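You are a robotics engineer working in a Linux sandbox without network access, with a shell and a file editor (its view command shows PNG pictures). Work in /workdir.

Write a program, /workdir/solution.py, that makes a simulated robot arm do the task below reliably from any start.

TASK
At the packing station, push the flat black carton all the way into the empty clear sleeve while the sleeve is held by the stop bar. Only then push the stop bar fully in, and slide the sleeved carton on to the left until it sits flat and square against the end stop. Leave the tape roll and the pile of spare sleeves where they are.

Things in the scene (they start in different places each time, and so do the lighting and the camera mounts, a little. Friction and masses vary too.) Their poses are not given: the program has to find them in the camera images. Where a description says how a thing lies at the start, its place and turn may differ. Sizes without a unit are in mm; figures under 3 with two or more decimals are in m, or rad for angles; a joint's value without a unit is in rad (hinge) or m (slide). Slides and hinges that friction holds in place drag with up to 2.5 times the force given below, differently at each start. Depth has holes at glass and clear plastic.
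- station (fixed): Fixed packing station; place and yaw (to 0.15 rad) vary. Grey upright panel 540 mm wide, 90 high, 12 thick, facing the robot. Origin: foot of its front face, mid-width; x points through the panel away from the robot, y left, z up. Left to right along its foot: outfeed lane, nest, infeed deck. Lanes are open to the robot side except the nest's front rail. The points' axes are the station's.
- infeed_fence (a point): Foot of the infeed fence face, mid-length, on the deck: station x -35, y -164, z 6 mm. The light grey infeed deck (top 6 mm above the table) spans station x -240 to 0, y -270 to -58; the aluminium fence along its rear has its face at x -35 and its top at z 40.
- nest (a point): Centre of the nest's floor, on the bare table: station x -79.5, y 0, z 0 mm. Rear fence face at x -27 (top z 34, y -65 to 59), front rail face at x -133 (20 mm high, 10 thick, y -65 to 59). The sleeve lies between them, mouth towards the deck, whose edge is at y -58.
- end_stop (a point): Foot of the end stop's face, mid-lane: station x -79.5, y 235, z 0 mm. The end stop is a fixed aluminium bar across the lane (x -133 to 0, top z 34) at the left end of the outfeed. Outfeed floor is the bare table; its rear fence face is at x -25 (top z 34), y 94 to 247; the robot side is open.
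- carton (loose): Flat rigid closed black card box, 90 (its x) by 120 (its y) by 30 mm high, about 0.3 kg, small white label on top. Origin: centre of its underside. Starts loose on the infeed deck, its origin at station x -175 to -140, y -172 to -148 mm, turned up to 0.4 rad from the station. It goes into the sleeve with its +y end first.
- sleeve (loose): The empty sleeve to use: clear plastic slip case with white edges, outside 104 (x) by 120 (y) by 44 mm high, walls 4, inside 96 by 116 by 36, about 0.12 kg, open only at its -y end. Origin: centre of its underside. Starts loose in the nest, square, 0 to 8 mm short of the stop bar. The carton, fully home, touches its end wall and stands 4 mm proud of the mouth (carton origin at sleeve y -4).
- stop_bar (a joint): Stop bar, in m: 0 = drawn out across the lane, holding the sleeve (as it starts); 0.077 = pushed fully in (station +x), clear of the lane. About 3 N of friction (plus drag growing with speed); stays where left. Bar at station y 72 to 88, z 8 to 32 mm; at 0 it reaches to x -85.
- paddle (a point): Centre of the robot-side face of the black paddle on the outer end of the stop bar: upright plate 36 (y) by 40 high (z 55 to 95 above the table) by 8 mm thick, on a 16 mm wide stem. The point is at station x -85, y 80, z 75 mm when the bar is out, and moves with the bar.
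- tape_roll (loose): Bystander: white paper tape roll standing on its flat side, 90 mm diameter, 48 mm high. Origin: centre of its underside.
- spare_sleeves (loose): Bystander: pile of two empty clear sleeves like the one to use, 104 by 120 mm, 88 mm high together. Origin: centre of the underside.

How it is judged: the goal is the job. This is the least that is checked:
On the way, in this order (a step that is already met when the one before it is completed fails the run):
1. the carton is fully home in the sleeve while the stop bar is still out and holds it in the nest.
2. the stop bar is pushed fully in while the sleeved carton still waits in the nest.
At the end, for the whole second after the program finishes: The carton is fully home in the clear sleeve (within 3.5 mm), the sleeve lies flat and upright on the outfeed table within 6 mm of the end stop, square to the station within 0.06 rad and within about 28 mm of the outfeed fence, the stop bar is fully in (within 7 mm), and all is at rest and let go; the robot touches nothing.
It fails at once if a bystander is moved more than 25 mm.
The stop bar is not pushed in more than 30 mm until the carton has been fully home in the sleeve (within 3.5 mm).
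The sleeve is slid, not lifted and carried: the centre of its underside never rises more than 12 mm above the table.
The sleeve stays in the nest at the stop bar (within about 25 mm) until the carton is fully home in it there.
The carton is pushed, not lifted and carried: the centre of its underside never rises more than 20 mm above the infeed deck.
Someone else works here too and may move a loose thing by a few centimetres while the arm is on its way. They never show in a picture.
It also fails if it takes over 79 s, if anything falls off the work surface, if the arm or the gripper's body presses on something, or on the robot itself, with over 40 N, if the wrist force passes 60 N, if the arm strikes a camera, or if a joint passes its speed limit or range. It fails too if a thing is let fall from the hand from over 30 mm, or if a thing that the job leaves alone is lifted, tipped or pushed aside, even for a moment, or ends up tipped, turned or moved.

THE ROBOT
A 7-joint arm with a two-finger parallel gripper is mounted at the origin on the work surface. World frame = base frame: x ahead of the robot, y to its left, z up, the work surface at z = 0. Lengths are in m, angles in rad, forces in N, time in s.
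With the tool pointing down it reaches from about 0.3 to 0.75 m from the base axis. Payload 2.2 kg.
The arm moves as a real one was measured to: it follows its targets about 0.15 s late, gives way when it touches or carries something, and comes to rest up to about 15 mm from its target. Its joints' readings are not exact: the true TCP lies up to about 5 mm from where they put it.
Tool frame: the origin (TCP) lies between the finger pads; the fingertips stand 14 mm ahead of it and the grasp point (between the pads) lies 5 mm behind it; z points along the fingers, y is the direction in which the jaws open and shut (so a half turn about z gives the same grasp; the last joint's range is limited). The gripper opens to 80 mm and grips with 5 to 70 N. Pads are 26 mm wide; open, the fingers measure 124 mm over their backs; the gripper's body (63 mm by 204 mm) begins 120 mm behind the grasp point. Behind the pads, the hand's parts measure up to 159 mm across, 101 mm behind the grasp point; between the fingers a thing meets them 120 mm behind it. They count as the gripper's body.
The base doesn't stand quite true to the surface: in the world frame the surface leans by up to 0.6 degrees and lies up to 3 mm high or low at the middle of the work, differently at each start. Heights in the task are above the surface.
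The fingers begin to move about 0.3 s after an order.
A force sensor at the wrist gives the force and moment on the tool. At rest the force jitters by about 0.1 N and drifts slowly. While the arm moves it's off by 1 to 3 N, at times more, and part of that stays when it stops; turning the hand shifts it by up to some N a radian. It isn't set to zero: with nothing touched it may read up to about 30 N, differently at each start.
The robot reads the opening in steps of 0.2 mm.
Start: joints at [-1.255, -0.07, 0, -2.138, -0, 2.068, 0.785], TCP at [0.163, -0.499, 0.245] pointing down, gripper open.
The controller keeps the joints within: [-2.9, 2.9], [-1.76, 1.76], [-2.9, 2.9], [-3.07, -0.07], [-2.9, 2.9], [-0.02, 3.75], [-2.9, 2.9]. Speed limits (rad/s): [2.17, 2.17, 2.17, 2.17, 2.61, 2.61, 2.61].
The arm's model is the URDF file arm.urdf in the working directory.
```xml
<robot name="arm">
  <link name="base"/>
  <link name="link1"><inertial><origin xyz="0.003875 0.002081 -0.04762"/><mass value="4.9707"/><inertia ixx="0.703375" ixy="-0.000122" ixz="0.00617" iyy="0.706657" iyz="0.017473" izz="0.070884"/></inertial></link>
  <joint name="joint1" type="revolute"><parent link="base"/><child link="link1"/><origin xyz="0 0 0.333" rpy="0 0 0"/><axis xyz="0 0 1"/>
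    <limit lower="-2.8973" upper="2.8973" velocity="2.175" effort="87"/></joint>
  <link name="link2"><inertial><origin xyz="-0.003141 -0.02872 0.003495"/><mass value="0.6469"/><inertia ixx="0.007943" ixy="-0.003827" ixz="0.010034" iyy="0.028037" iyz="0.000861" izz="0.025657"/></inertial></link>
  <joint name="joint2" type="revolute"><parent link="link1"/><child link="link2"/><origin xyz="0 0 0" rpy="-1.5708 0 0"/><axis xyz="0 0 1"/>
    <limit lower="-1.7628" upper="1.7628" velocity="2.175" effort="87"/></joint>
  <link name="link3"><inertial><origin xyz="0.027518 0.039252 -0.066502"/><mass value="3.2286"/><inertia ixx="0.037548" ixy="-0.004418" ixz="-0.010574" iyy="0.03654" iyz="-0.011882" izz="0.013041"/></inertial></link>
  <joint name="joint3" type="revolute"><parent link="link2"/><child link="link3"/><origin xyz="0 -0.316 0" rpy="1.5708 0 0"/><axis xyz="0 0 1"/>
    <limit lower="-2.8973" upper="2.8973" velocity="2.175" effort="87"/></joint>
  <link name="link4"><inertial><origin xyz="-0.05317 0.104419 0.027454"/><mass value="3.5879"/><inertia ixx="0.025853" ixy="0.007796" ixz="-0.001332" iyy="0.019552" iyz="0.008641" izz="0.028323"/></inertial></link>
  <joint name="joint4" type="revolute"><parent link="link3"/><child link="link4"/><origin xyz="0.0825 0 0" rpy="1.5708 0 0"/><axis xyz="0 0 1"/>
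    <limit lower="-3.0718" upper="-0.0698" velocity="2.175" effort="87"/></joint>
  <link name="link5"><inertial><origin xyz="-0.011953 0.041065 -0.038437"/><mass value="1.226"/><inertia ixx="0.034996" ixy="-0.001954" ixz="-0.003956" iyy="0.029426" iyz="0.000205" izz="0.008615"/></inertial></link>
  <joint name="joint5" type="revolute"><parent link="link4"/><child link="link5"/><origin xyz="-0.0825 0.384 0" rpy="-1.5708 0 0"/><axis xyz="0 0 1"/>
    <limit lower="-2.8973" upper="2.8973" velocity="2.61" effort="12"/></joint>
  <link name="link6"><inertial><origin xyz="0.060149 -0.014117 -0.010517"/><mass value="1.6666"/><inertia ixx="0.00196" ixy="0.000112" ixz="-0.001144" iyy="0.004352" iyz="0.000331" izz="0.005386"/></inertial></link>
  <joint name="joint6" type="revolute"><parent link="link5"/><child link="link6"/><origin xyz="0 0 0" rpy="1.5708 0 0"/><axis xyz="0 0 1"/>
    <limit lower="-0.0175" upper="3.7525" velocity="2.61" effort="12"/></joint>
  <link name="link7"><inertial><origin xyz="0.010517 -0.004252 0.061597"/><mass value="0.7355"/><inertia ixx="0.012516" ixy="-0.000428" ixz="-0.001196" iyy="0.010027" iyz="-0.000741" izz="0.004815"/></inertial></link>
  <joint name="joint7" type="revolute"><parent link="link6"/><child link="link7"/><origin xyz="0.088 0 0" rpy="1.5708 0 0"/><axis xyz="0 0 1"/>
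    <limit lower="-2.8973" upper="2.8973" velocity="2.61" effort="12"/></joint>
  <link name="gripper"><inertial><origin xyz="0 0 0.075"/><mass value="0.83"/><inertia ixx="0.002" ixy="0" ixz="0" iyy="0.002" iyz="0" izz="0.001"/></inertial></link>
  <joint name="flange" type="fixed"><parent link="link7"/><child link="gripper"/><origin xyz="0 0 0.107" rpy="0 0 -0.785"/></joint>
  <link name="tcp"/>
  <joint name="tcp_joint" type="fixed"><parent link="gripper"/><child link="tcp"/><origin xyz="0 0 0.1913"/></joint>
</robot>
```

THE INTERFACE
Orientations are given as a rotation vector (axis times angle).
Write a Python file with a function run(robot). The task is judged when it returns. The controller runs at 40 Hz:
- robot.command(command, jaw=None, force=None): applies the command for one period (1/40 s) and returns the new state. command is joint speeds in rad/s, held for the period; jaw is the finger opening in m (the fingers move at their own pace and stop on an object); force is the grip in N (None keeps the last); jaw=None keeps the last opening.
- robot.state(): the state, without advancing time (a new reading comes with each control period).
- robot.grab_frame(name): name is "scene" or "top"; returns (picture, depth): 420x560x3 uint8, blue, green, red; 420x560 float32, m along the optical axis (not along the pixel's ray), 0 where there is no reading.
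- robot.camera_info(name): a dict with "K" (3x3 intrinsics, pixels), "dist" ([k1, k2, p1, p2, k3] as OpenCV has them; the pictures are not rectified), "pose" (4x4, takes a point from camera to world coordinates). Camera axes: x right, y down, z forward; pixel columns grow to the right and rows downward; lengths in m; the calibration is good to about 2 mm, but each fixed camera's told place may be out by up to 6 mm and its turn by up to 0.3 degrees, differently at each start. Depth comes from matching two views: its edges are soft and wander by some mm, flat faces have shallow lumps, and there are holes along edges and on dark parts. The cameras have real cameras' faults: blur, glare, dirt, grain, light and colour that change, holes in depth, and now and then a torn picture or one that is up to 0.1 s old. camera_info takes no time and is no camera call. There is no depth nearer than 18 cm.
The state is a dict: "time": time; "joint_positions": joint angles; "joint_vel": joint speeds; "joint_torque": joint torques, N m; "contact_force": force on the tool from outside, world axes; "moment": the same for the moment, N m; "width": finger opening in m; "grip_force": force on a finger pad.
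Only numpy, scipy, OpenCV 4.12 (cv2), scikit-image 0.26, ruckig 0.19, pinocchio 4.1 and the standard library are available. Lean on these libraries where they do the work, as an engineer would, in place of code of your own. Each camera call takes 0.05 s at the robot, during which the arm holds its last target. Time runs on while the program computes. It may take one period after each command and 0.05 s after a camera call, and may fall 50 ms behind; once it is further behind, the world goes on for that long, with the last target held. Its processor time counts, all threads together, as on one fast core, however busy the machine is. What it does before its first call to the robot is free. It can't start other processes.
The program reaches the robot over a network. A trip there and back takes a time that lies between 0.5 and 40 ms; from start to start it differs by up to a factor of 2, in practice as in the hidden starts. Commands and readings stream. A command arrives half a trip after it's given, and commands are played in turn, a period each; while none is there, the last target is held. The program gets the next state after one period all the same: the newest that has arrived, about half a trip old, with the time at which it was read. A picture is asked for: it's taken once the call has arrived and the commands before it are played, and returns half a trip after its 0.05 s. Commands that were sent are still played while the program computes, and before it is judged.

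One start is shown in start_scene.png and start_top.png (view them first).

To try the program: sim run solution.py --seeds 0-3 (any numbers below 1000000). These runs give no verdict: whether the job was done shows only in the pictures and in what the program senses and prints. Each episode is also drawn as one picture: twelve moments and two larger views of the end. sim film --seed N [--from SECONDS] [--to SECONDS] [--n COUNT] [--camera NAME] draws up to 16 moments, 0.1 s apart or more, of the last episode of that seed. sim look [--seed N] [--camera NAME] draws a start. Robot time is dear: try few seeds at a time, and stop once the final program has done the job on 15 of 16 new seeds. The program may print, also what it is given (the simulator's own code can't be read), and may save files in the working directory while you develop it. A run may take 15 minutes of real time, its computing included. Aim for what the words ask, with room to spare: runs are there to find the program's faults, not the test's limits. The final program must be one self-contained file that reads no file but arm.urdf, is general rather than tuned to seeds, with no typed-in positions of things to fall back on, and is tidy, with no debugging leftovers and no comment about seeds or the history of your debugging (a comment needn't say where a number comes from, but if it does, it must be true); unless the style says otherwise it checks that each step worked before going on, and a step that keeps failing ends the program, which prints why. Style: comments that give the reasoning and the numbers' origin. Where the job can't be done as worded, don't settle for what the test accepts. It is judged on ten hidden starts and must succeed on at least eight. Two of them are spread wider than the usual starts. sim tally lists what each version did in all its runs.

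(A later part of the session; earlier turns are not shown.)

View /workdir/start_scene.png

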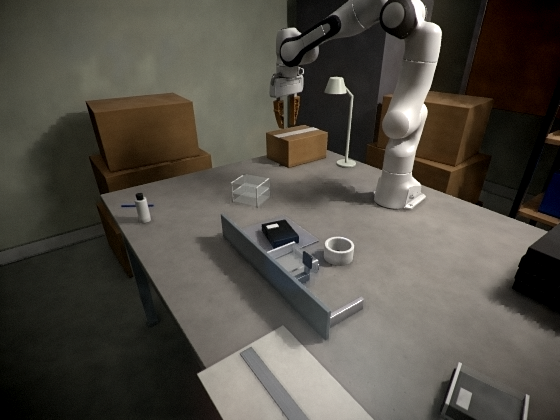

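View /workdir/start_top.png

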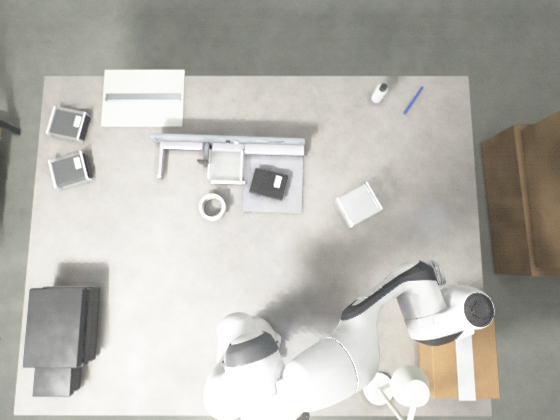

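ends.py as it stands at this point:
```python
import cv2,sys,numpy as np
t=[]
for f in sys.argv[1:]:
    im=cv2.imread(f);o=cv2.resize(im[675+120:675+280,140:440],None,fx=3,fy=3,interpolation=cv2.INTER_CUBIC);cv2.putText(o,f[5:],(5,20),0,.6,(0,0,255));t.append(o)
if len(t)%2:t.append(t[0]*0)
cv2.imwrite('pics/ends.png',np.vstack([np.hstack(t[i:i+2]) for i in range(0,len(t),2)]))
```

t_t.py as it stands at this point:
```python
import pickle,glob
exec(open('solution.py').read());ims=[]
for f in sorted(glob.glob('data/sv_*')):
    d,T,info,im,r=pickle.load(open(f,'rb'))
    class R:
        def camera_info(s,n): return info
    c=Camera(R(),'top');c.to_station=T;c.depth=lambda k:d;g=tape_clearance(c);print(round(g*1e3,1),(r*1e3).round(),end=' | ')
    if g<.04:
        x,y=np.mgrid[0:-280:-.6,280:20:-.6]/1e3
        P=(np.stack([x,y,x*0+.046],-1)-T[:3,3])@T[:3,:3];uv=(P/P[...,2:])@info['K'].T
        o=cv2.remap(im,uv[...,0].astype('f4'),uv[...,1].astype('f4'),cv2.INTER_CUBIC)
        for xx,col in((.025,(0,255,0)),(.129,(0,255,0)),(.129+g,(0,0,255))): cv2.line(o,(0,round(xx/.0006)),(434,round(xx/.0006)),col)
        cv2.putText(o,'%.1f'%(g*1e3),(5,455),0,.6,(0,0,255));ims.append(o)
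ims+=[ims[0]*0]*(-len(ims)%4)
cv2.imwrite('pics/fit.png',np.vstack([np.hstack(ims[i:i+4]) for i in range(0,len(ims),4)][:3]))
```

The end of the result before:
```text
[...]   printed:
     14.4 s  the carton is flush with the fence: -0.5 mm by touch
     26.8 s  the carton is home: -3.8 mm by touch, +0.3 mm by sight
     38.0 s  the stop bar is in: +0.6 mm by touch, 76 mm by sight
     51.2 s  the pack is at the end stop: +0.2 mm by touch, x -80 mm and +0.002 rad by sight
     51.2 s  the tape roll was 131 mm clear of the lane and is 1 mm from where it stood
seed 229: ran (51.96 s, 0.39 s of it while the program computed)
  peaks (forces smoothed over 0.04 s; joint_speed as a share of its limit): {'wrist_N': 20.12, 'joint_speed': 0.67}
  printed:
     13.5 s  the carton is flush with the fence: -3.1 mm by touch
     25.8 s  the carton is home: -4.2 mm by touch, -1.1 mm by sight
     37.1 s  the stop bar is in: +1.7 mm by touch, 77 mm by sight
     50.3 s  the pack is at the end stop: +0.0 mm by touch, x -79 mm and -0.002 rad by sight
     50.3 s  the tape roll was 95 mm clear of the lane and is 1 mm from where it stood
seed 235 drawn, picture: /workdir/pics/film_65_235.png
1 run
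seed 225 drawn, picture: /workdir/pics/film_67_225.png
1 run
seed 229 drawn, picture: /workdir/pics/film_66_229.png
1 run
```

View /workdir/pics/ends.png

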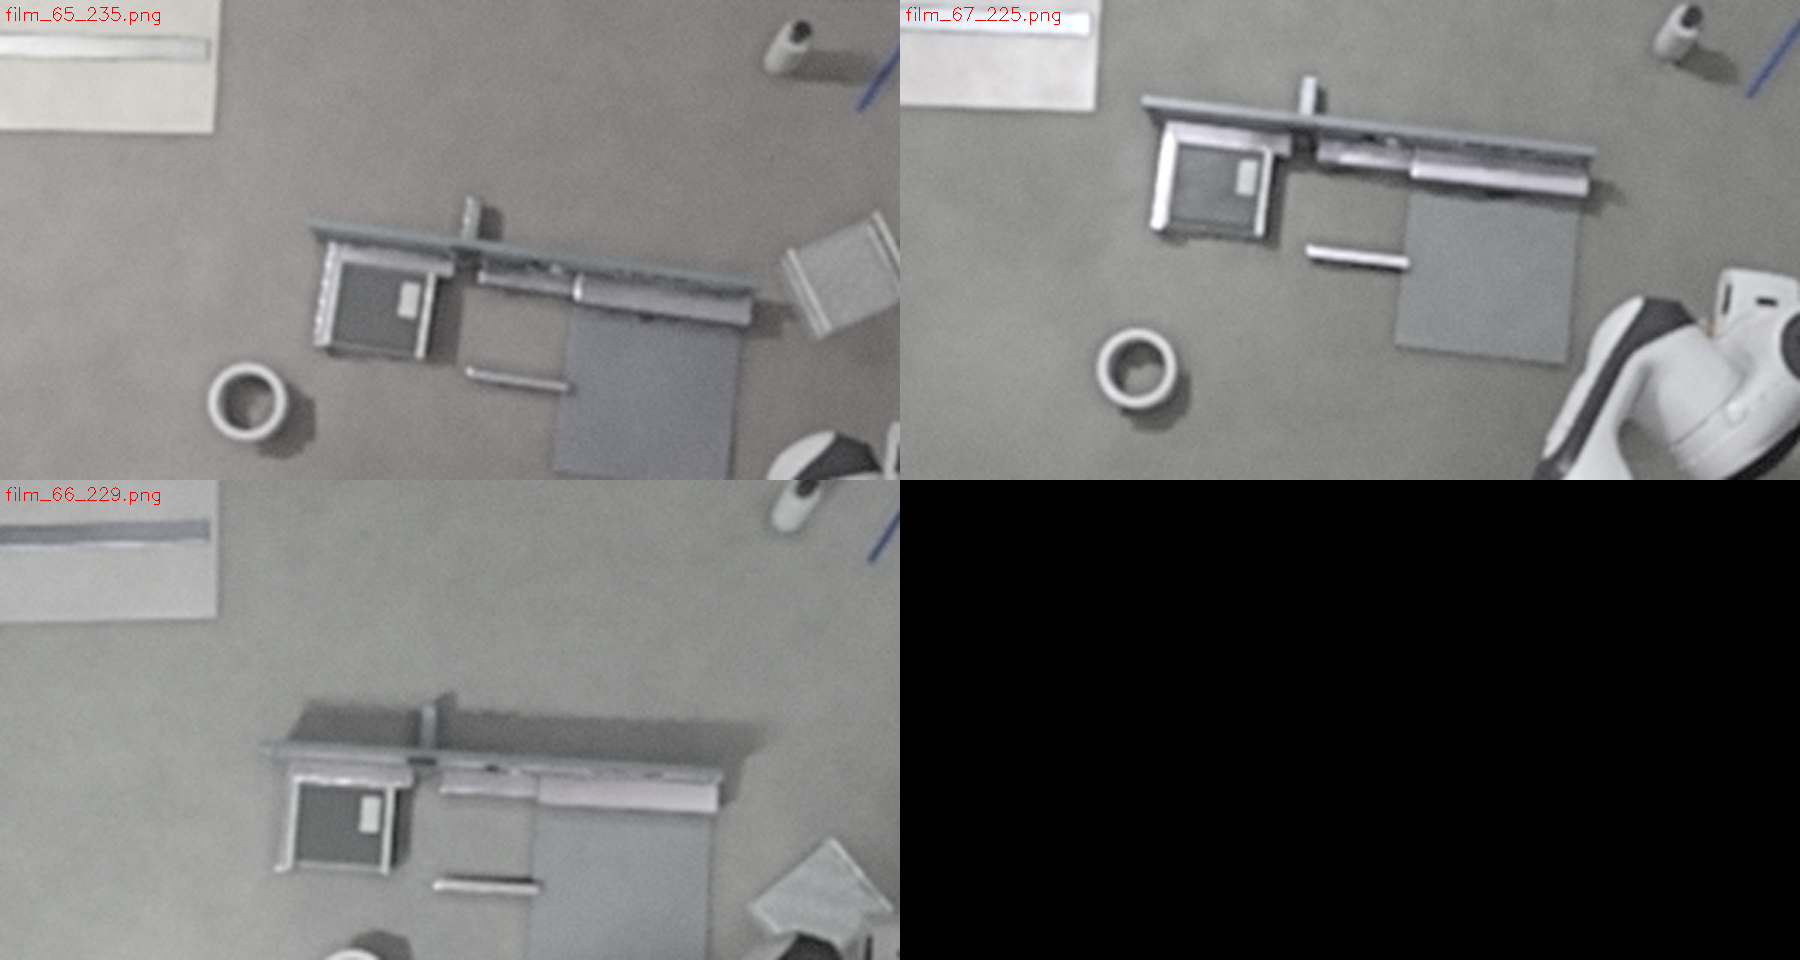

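```bash
cd /workdir; sim run solution.py --seeds 300-307 | tee o1.txt | grep -v -e drawn -e printed; python3 ends.py $(grep -o 'pics/film.*png' o1.txt)
```

View /workdir/pics/ends.png

```text
seed 300: ran (52.81 s, 0.52 s of it while the program computed)
  peaks (forces smoothed over 0.04 s; joint_speed as a share of its limit): {'wrist_N': 20.78, 'joint_speed': 0.65}
     14.1 s  the carton is flush with the fence: -1.0 mm by touch
     26.6 s  the carton is home: -0.9 mm by touch, -0.7 mm by sight
     37.9 s  the stop bar is in: +1.0 mm by touch, 76 mm by sight
     51.2 s  the pack is at the end stop: +0.1 mm by touch, x -79 mm and +0.003 rad by sight
     51.2 s  the tape roll was 137 mm clear of the lane and is 1 mm from where it stood
seed 301: ran (52.82 s, 0.53 s of it while the program computed)
  peaks (forces smoothed over 0.04 s; joint_speed as a share of its limit): {'wrist_N': 20.38, 'joint_speed': 0.62}
     14.1 s  the carton is flush with the fence: -0.4 mm by touch
     26.7 s  the carton is home: -0.9 mm by touch, -3.2 mm by sight
     37.9 s  the stop bar is in: +1.1 mm by touch, 79 mm by sight
     51.2 s  the pack is at the end stop: +0.1 mm by touch, x -78 mm and -0.003 rad by sight
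     51.2 s  the tape roll was 26 mm clear of the lane and is 0 mm from where it stood
seed 302: ran (52.29 s, 0.54 s of it while the program computed)
  peaks (forces smoothed over 0.04 s; joint_speed as a share of its limit): {'wrist_N': 20.92, 'joint_speed': 0.67}
     13.7 s  the carton is flush with the fence: -2.5 mm by touch
     26.2 s  the carton is home: -1.6 mm by touch, +2.1 mm by sight
     37.5 s  the stop bar is in: +1.5 mm by touch, 78 mm by sight
     50.7 s  the pack is at the end stop: +0.1 mm by touch, x -79 mm and -0.003 rad by sight
     50.7 s  the tape roll was 72 mm clear of the lane and is 1 mm from where it stood
seed 303: ran (52.81 s, 0.45 s of it while the program computed)
  peaks (forces smoothed over 0.04 s; joint_speed as a share of its limit): {'wrist_N': 21.29, 'joint_speed': 0.64}
     14.2 s  the carton is flush with the fence: -1.1 mm by touch
     26.8 s  the carton is home: +0.9 mm by touch, +1.4 mm by sight
     38.0 s  the stop bar is in: +0.9 mm by touch, 74 mm by sight
     51.2 s  the pack is at the end stop: +0.1 mm by touch, x -78 mm and -0.001 rad by sight
     51.2 s  the tape roll was 91 mm clear of the lane and is 0 mm from where it stood
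seed 304: ran (53.2 s, 0.55 s of it while the program computed)
  peaks (forces smoothed over 0.04 s; joint_speed as a share of its limit): {'wrist_N': 20.47, 'joint_speed': 0.66}
     14.4 s  the carton is flush with the fence: -3.6 mm by touch
     27.0 s  the carton is home: -2.2 mm by touch, -2.7 mm by sight
     38.4 s  the stop bar is in: +1.7 mm by touch, 74 mm by sight
     51.6 s  the pack is at the end stop: +0.3 mm by touch, x -79 mm and -0.000 rad by sight
     51.6 s  the tape roll was 22 mm clear of the lane and is 0 mm from where it stood
seed 305: ran (53.37 s, 0.45 s of it while the program computed)
  peaks (forces smoothed over 0.04 s; joint_speed as a share of its limit): {'wrist_N': 21.37, 'joint_speed': 0.68}
     14.8 s  the carton is flush with the fence: -2.0 mm by touch
     27.0 s  the carton is home: -6.7 mm by touch, -0.3 mm by sight
     38.4 s  the stop bar is in: +1.2 mm by touch, 75 mm by sight
     51.8 s  the pack is at the end stop: +0.1 mm by touch, x -79 mm and +0.014 rad by sight
     51.8 s  the tape roll was 65 mm clear of the lane and is 1 mm from where it stood
seed 306: ran (52.48 s, 0.43 s of it while the program computed)
  peaks (forces smoothed over 0.04 s; joint_speed as a share of its limit): {'wrist_N': 21.45, 'joint_speed': 0.63}
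     14.0 s  the carton is flush with the fence: -3.3 mm by touch
     26.2 s  the carton is home: -2.7 mm by touch, -2.8 mm by sight
     37.6 s  the stop bar is in: +1.2 mm by touch, 76 mm by sight
     50.9 s  the pack is at the end stop: +0.1 mm by touch, x -79 mm and -0.000 rad by sight
     50.9 s  the tape roll was 12 mm clear of the lane and is 1 mm from where it stood
seed 307: ran (52.96 s, 0.48 s of it while the program computed)
  peaks (forces smoothed over 0.04 s; joint_speed as a share of its limit): {'wrist_N': 20.68, 'joint_speed': 0.68}
     14.4 s  the carton is flush with the fence: -0.7 mm by touch
     26.7 s  the carton is home: -6.0 mm by touch, -2.5 mm by sight
     38.0 s  the stop bar is in: +1.4 mm by touch, 76 mm by sight
     51.3 s  the pack is at the end stop: -0.1 mm by touch, x -79 mm and +0.007 rad by sight
     51.3 s  the tape roll was 98 mm clear of the lane and is 1 mm from where it stood
8 run
```

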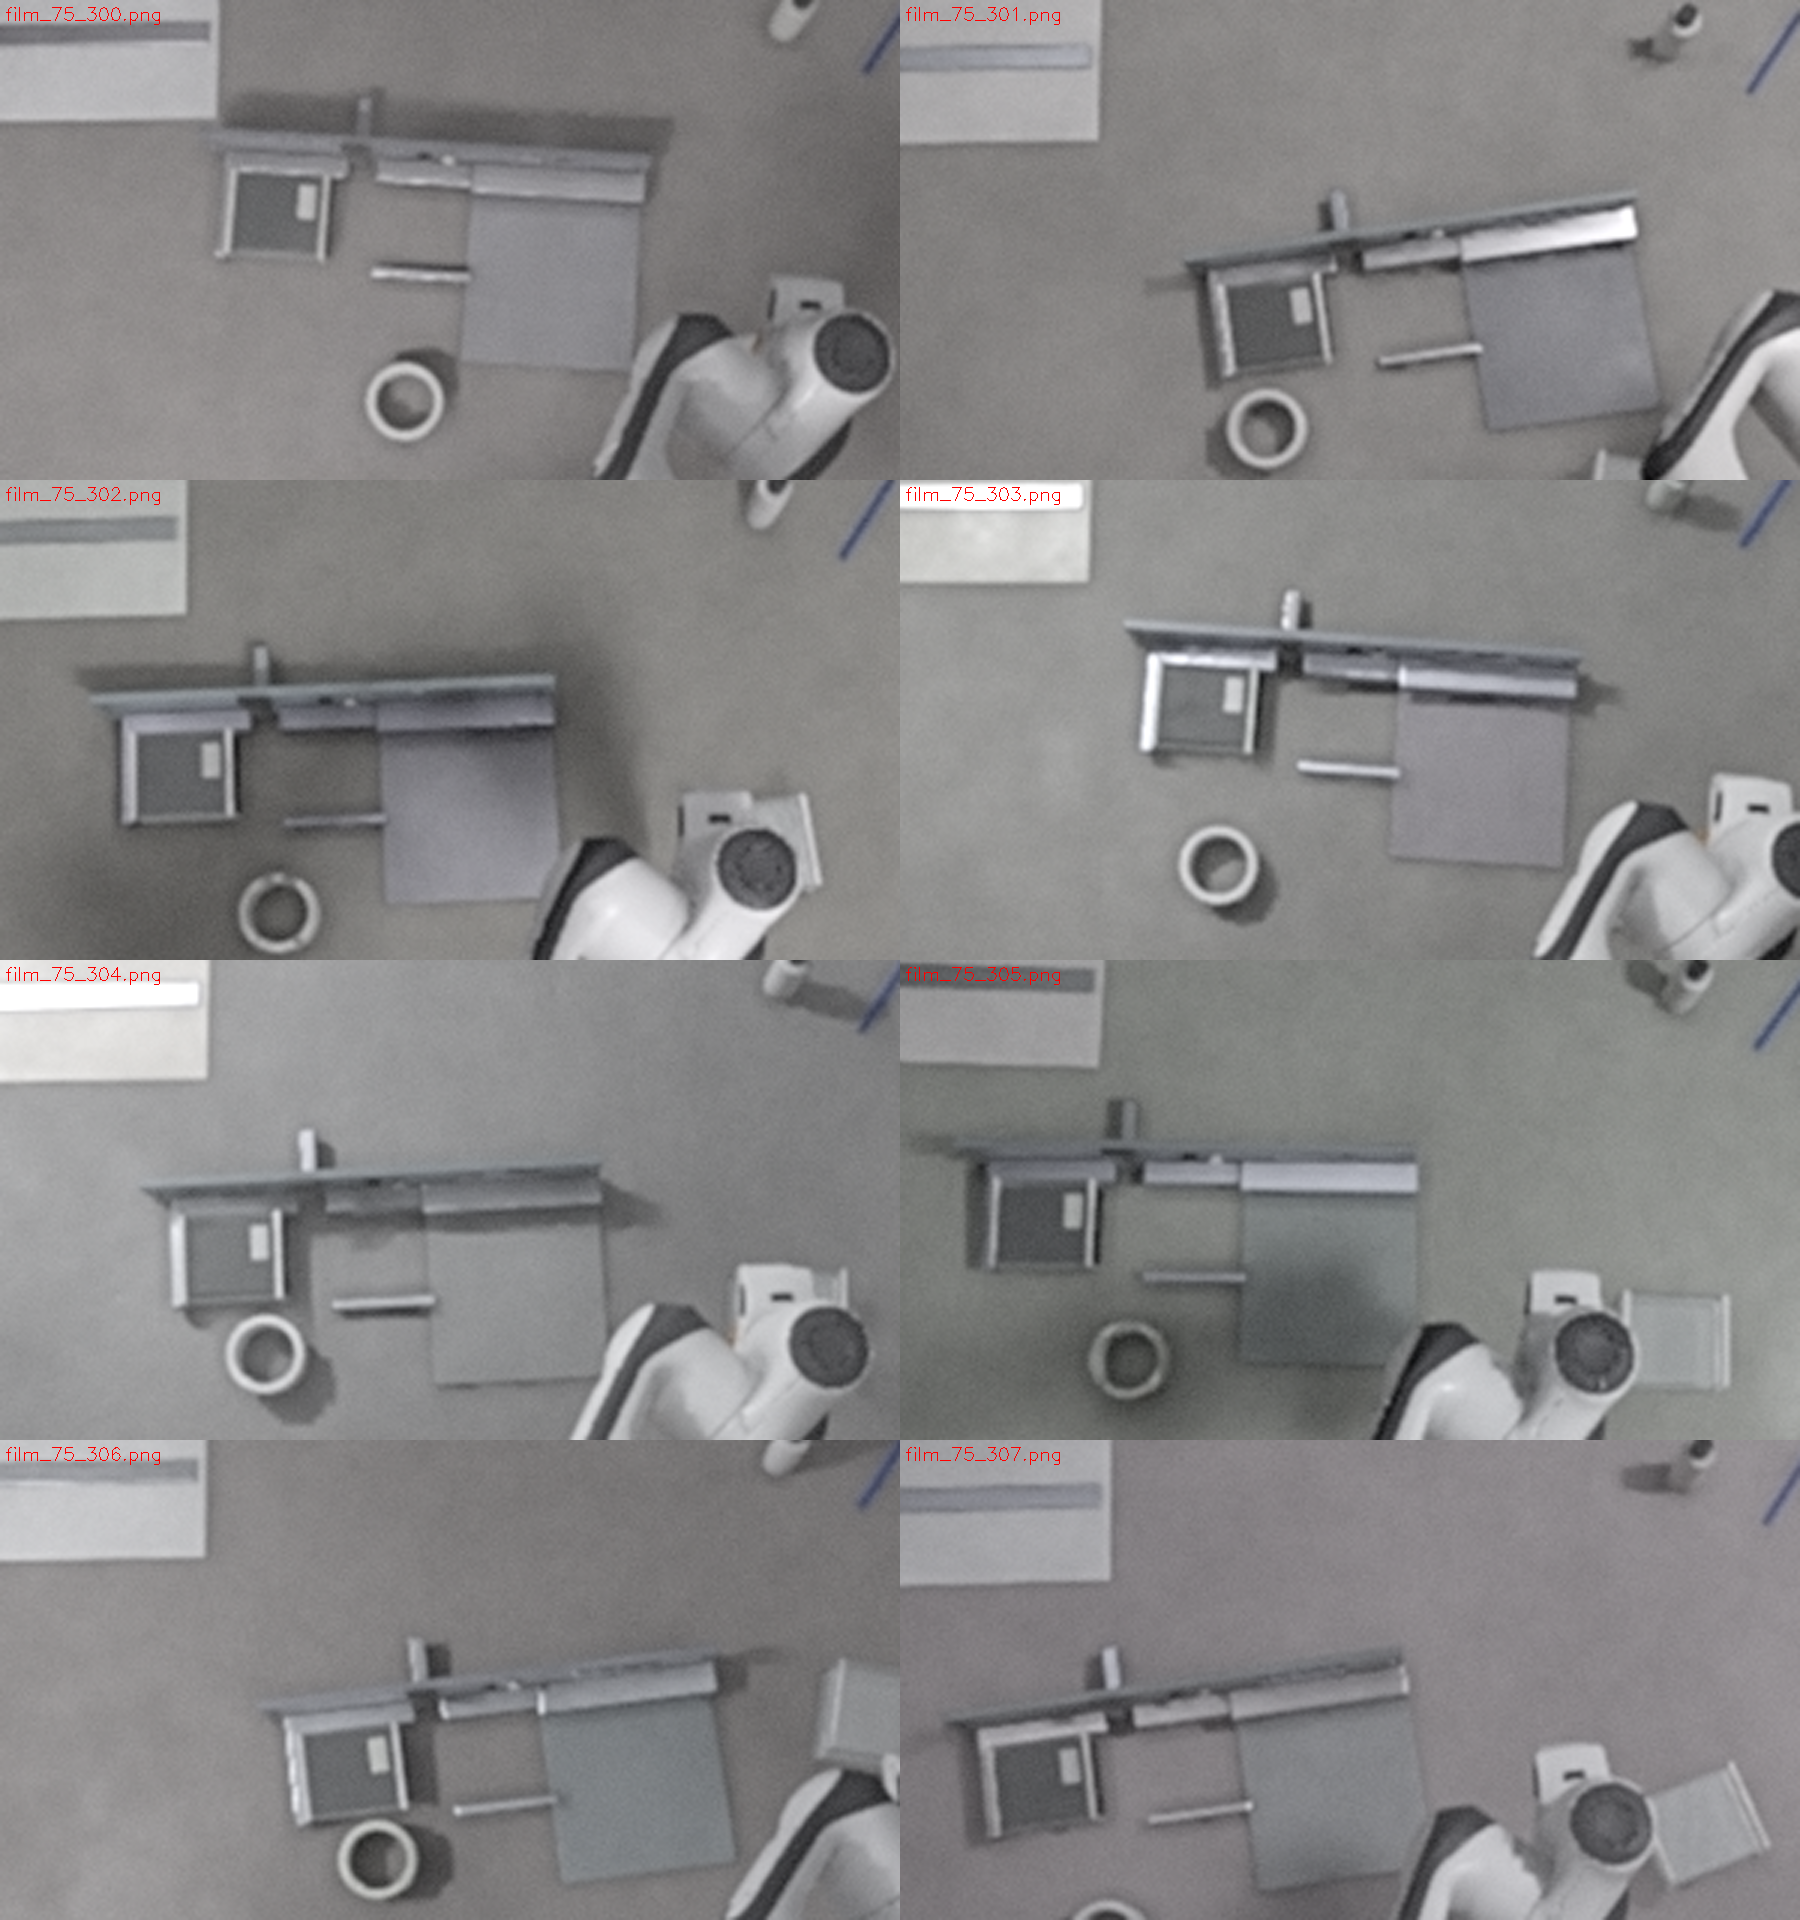

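```bash
cd /workdir; sim run solution.py --seeds 308-315 | tee o2.txt | grep -v -e drawn -e printed; python3 ends.py $(grep -o 'pics/film.*png' o2.txt); sim tally | tail -40
```

View /workdir/pics/ends.png

```text
seed 308: ran (52.45 s, 0.59 s of it while the program computed)
  peaks (forces smoothed over 0.04 s; joint_speed as a share of its limit): {'wrist_N': 20.07, 'joint_speed': 0.63}
     13.7 s  the carton is flush with the fence: +0.7 mm by touch
     26.3 s  the carton is home: -2.0 mm by touch, -2.5 mm by sight
     37.5 s  the stop bar is in: +0.9 mm by touch, 77 mm by sight
     50.8 s  the pack is at the end stop: +0.1 mm by touch, x -78 mm and +0.010 rad by sight
     50.8 s  the tape roll was 64 mm clear of the lane and is 1 mm from where it stood
seed 309: ran (52.33 s, 0.47 s of it while the program computed)
  peaks (forces smoothed over 0.04 s; joint_speed as a share of its limit): {'wrist_N': 21.03, 'joint_speed': 0.65}
     13.6 s  the carton is flush with the fence: -7.5 mm by touch
     26.3 s  the carton is home: +1.2 mm by touch, -1.4 mm by sight
     37.5 s  the stop bar is in: +1.0 mm by touch, 77 mm by sight
     50.7 s  the pack is at the end stop: +0.2 mm by touch, x -80 mm and +0.004 rad by sight
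     50.7 s  the tape roll was 29 mm clear of the lane and is 1 mm from where it stood
seed 310: ran (53.08 s, 0.47 s of it while the program computed)
  peaks (forces smoothed over 0.04 s; joint_speed as a share of its limit): {'wrist_N': 20.46, 'joint_speed': 0.65}
     14.4 s  the carton is flush with the fence: -2.2 mm by touch
     26.9 s  the carton is home: +0.3 mm by touch, -1.2 mm by sight
     38.2 s  the stop bar is in: +1.1 mm by touch, 77 mm by sight
     51.5 s  the pack is at the end stop: +0.2 mm by touch, x -79 mm and +0.002 rad by sight
     51.5 s  the tape roll was 57 mm clear of the lane and is 1 mm from where it stood
seed 311: ran (53.06 s, 0.52 s of it while the program computed)
  peaks (forces smoothed over 0.04 s; joint_speed as a share of its limit): {'wrist_N': 20.84, 'joint_speed': 0.66}
     14.4 s  the carton is flush with the fence: -3.1 mm by touch
     26.9 s  the carton is home: -3.8 mm by touch, -2.8 mm by sight
     38.1 s  the stop bar is in: +1.1 mm by touch, 76 mm by sight
     51.4 s  the pack is at the end stop: +0.1 mm by touch, x -79 mm and +0.001 rad by sight
     51.4 s  the tape roll was 49 mm clear of the lane and is 1 mm from where it stood
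seed 312: ran (52.67 s, 0.41 s of it while the program computed)
  peaks (forces smoothed over 0.04 s; joint_speed as a share of its limit): {'wrist_N': 21.16, 'joint_speed': 0.7}
     14.1 s  the carton is flush with the fence: +8.2 mm by touch
     26.6 s  the carton is home: +0.2 mm by touch, -0.4 mm by sight
     37.9 s  the stop bar is in: +1.1 mm by touch, 75 mm by sight
     51.1 s  the pack is at the end stop: +0.0 mm by touch, x -79 mm and -0.001 rad by sight
     51.1 s  the tape roll was 41 mm clear of the lane and is 1 mm from where it stood
seed 313: ran (53.11 s, 0.41 s of it while the program computed)
  peaks (forces smoothed over 0.04 s; joint_speed as a share of its limit): {'wrist_N': 20.41, 'joint_speed': 0.66}
     14.6 s  the carton is flush with the fence: -1.6 mm by touch
     26.9 s  the carton is home: -6.1 mm by touch, -1.4 mm by sight
     38.2 s  the stop bar is in: +0.8 mm by touch, 78 mm by sight
     51.5 s  the pack is at the end stop: +0.3 mm by touch, x -79 mm and +0.024 rad by sight
     51.5 s  the tape roll was 78 mm clear of the lane and is 1 mm from where it stood
seed 314: ran (52.39 s, 0.53 s of it while the program computed)
  peaks (forces smoothed over 0.04 s; joint_speed as a share of its limit): {'wrist_N': 20.7, 'joint_speed': 0.65}
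     13.7 s  the carton is flush with the fence: +1.6 mm by touch
     26.2 s  the carton is home: -2.8 mm by touch, -3.1 mm by sight
     37.5 s  the stop bar is in: +1.1 mm by touch, 78 mm by sight
     50.8 s  the pack is at the end stop: +0.3 mm by touch, x -79 mm and +0.000 rad by sight
     50.8 s  the tape roll was 82 mm clear of the lane and is 1 mm from where it stood
seed 315: ran (52.94 s, 0.49 s of it while the program computed)
  peaks (forces smoothed over 0.04 s; joint_speed as a share of its limit): {'wrist_N': 20.78, 'joint_speed': 0.68}
     14.4 s  the carton is flush with the fence: +3.1 mm by touch
     27.0 s  the carton is home: -1.1 mm by touch, -1.3 mm by sight
     38.1 s  the stop bar is in: +0.5 mm by touch, 74 mm by sight
     51.3 s  the pack is at the end stop: -0.0 mm by touch, x -79 mm and +0.004 rad by sight
     51.3 s  the tape roll was 60 mm clear of the lane and is 1 mm from where it stood
8 run
versions 1-1: 6 runs
version 2, t1.py: 1 runs, on seeds 1; peak wrist force 2 N, highest fall 0 mm, largest shift of a thing to be left alone 0 mm
version 3, dev.py: 1 runs, on seeds 1; peak wrist force 13 N, highest fall 0 mm, largest shift of a thing to be left alone 0 mm
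version 4, dev.py: 1 runs, on seeds 1; peak wrist force 21 N, highest fall 0 mm, largest shift of a thing to be left alone 0 mm
version 5, dev.py: 4 runs, on seeds 10-13; peak wrist force 21 N, highest fall 0 mm, largest shift of a thing to be left alone 0 mm
version 6, fault1.py: 1 runs, on seeds 13; peak wrist force 21 N, highest fall 0 mm, largest shift of a thing to be left alone 0 mm
version 7, fault2.py: 1 runs, on seeds 11; peak wrist force 21 N, highest fall 0 mm, largest shift of a thing to be left alone 0 mm
version 8, fault3.py: 1 runs, on seeds 12; peak wrist force 21 N, highest fall 0 mm, largest shift of a thing to be left alone 0 mm
version 9, solution.py: 4 runs, on seeds 100-103; peak wrist force 21 N, highest fall 0 mm, largest shift of a thing to be left alone 46 mm
version 10, dev.py: 1 runs, on seeds 102; peak wrist force 20 N, highest fall 0 mm, largest shift of a thing to be left alone 47 mm
version 11, survey.py: 40 runs, on seeds 200-239; peak wrist force 0 N, highest fall 0 mm, largest shift of a thing to be left alone 0 mm
version 12, dev.py: 3 runs, on seeds 211,222,224; peak wrist force 21 N, highest fall 0 mm, largest shift of a thing to be left alone 0 mm
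version 13, solution.py as it stands: 19 runs, on seeds 225,229,235,300-315; peak wrist force 21 N, highest fall 0 mm, largest shift of a thing to be left alone 0 mm
```

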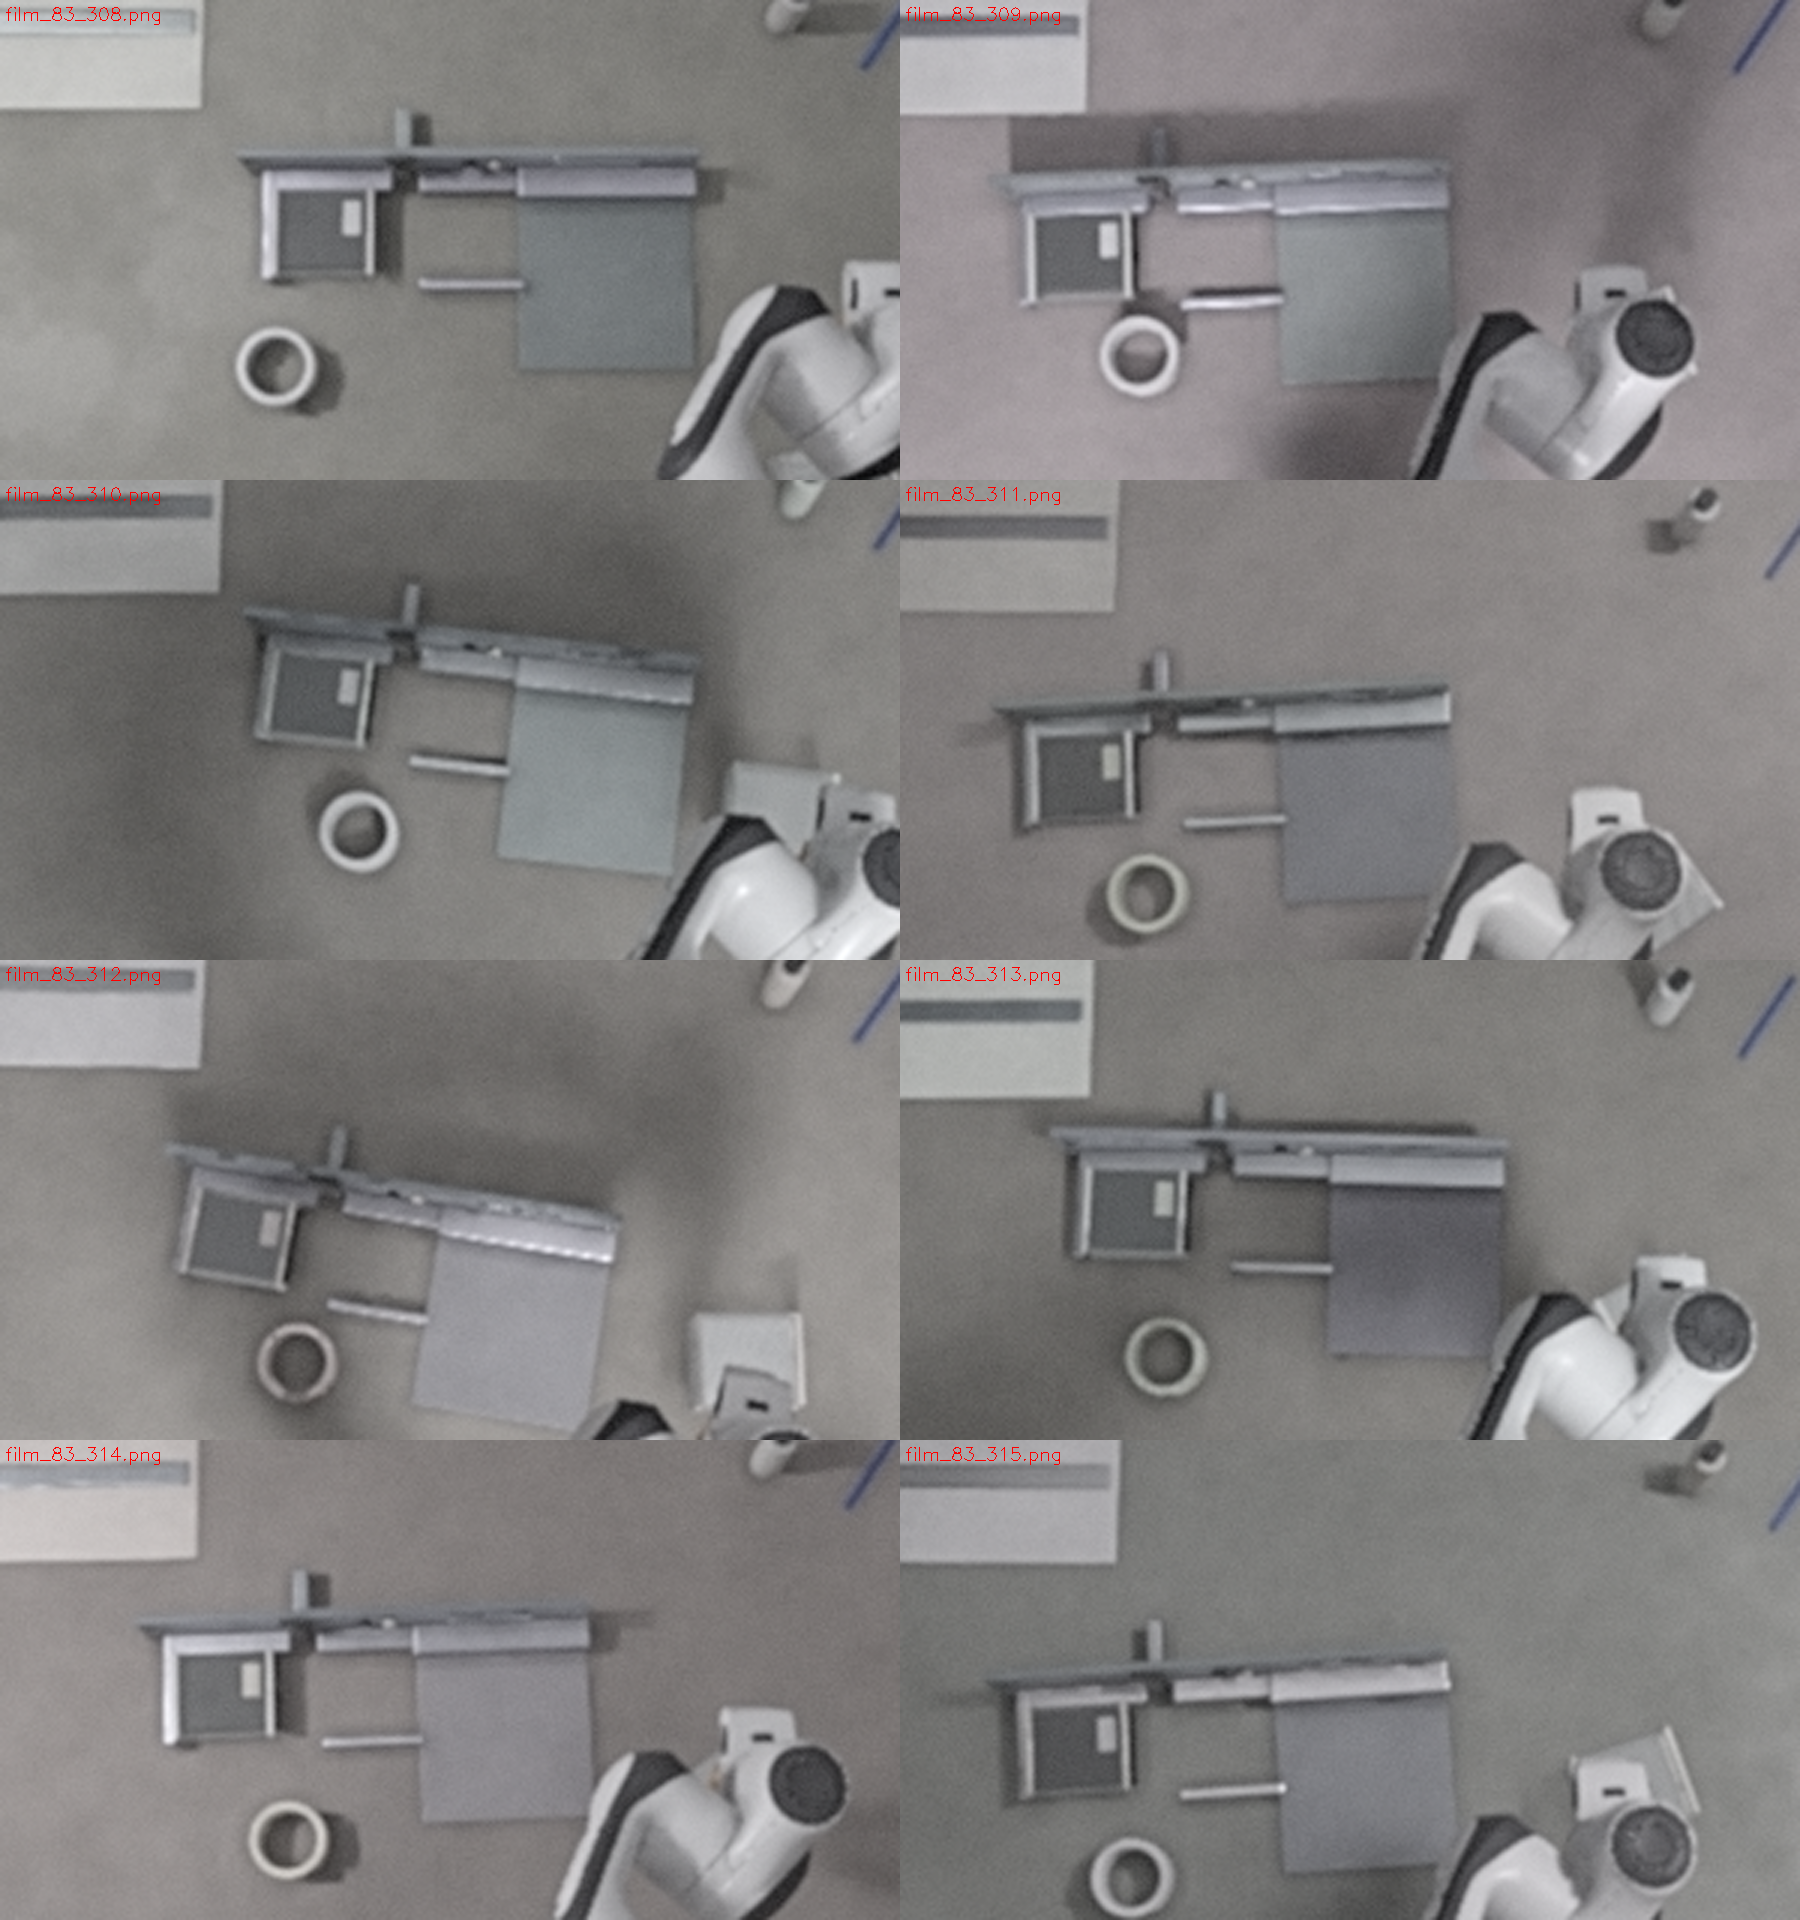

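```bash
cd /workdir; sed -i 's/g=tape_clearance(c)/g=box_distance(find_tape(c),*WAY_OUT)-TAPE_RADIUS/' t_t.py; python3 t_t.py | tr '|' '\n' | awk '$1<8 && NF'; grep -n -i -E 'dbg|seed|pickle|todo' solution.py; mkdir dev; mv $(ls *.py *.sh *.txt | grep -v '^solution.py$') data dev/; ls; wc -l solution.py; sim tally | tail -1
```

```text
 -30.3 [-144.  150.] 
 -2.4 [-171.  162.] 
 3.6 [-179.  136.] 
 6.6 [-181.  166.] 
 -19.8 [-155.  137.] 
 -28.0 [-146.  136.] 
arm.urdf
dev
pics
solution.py
start_scene.png
start_top.png
745 solution.py
version 13, solution.py as it stands: 19 runs, on seeds 225,229,235,300-315; peak wrist force 21 N, highest fall 0 mm, largest shift of a thing to be left alone 0 mm
```

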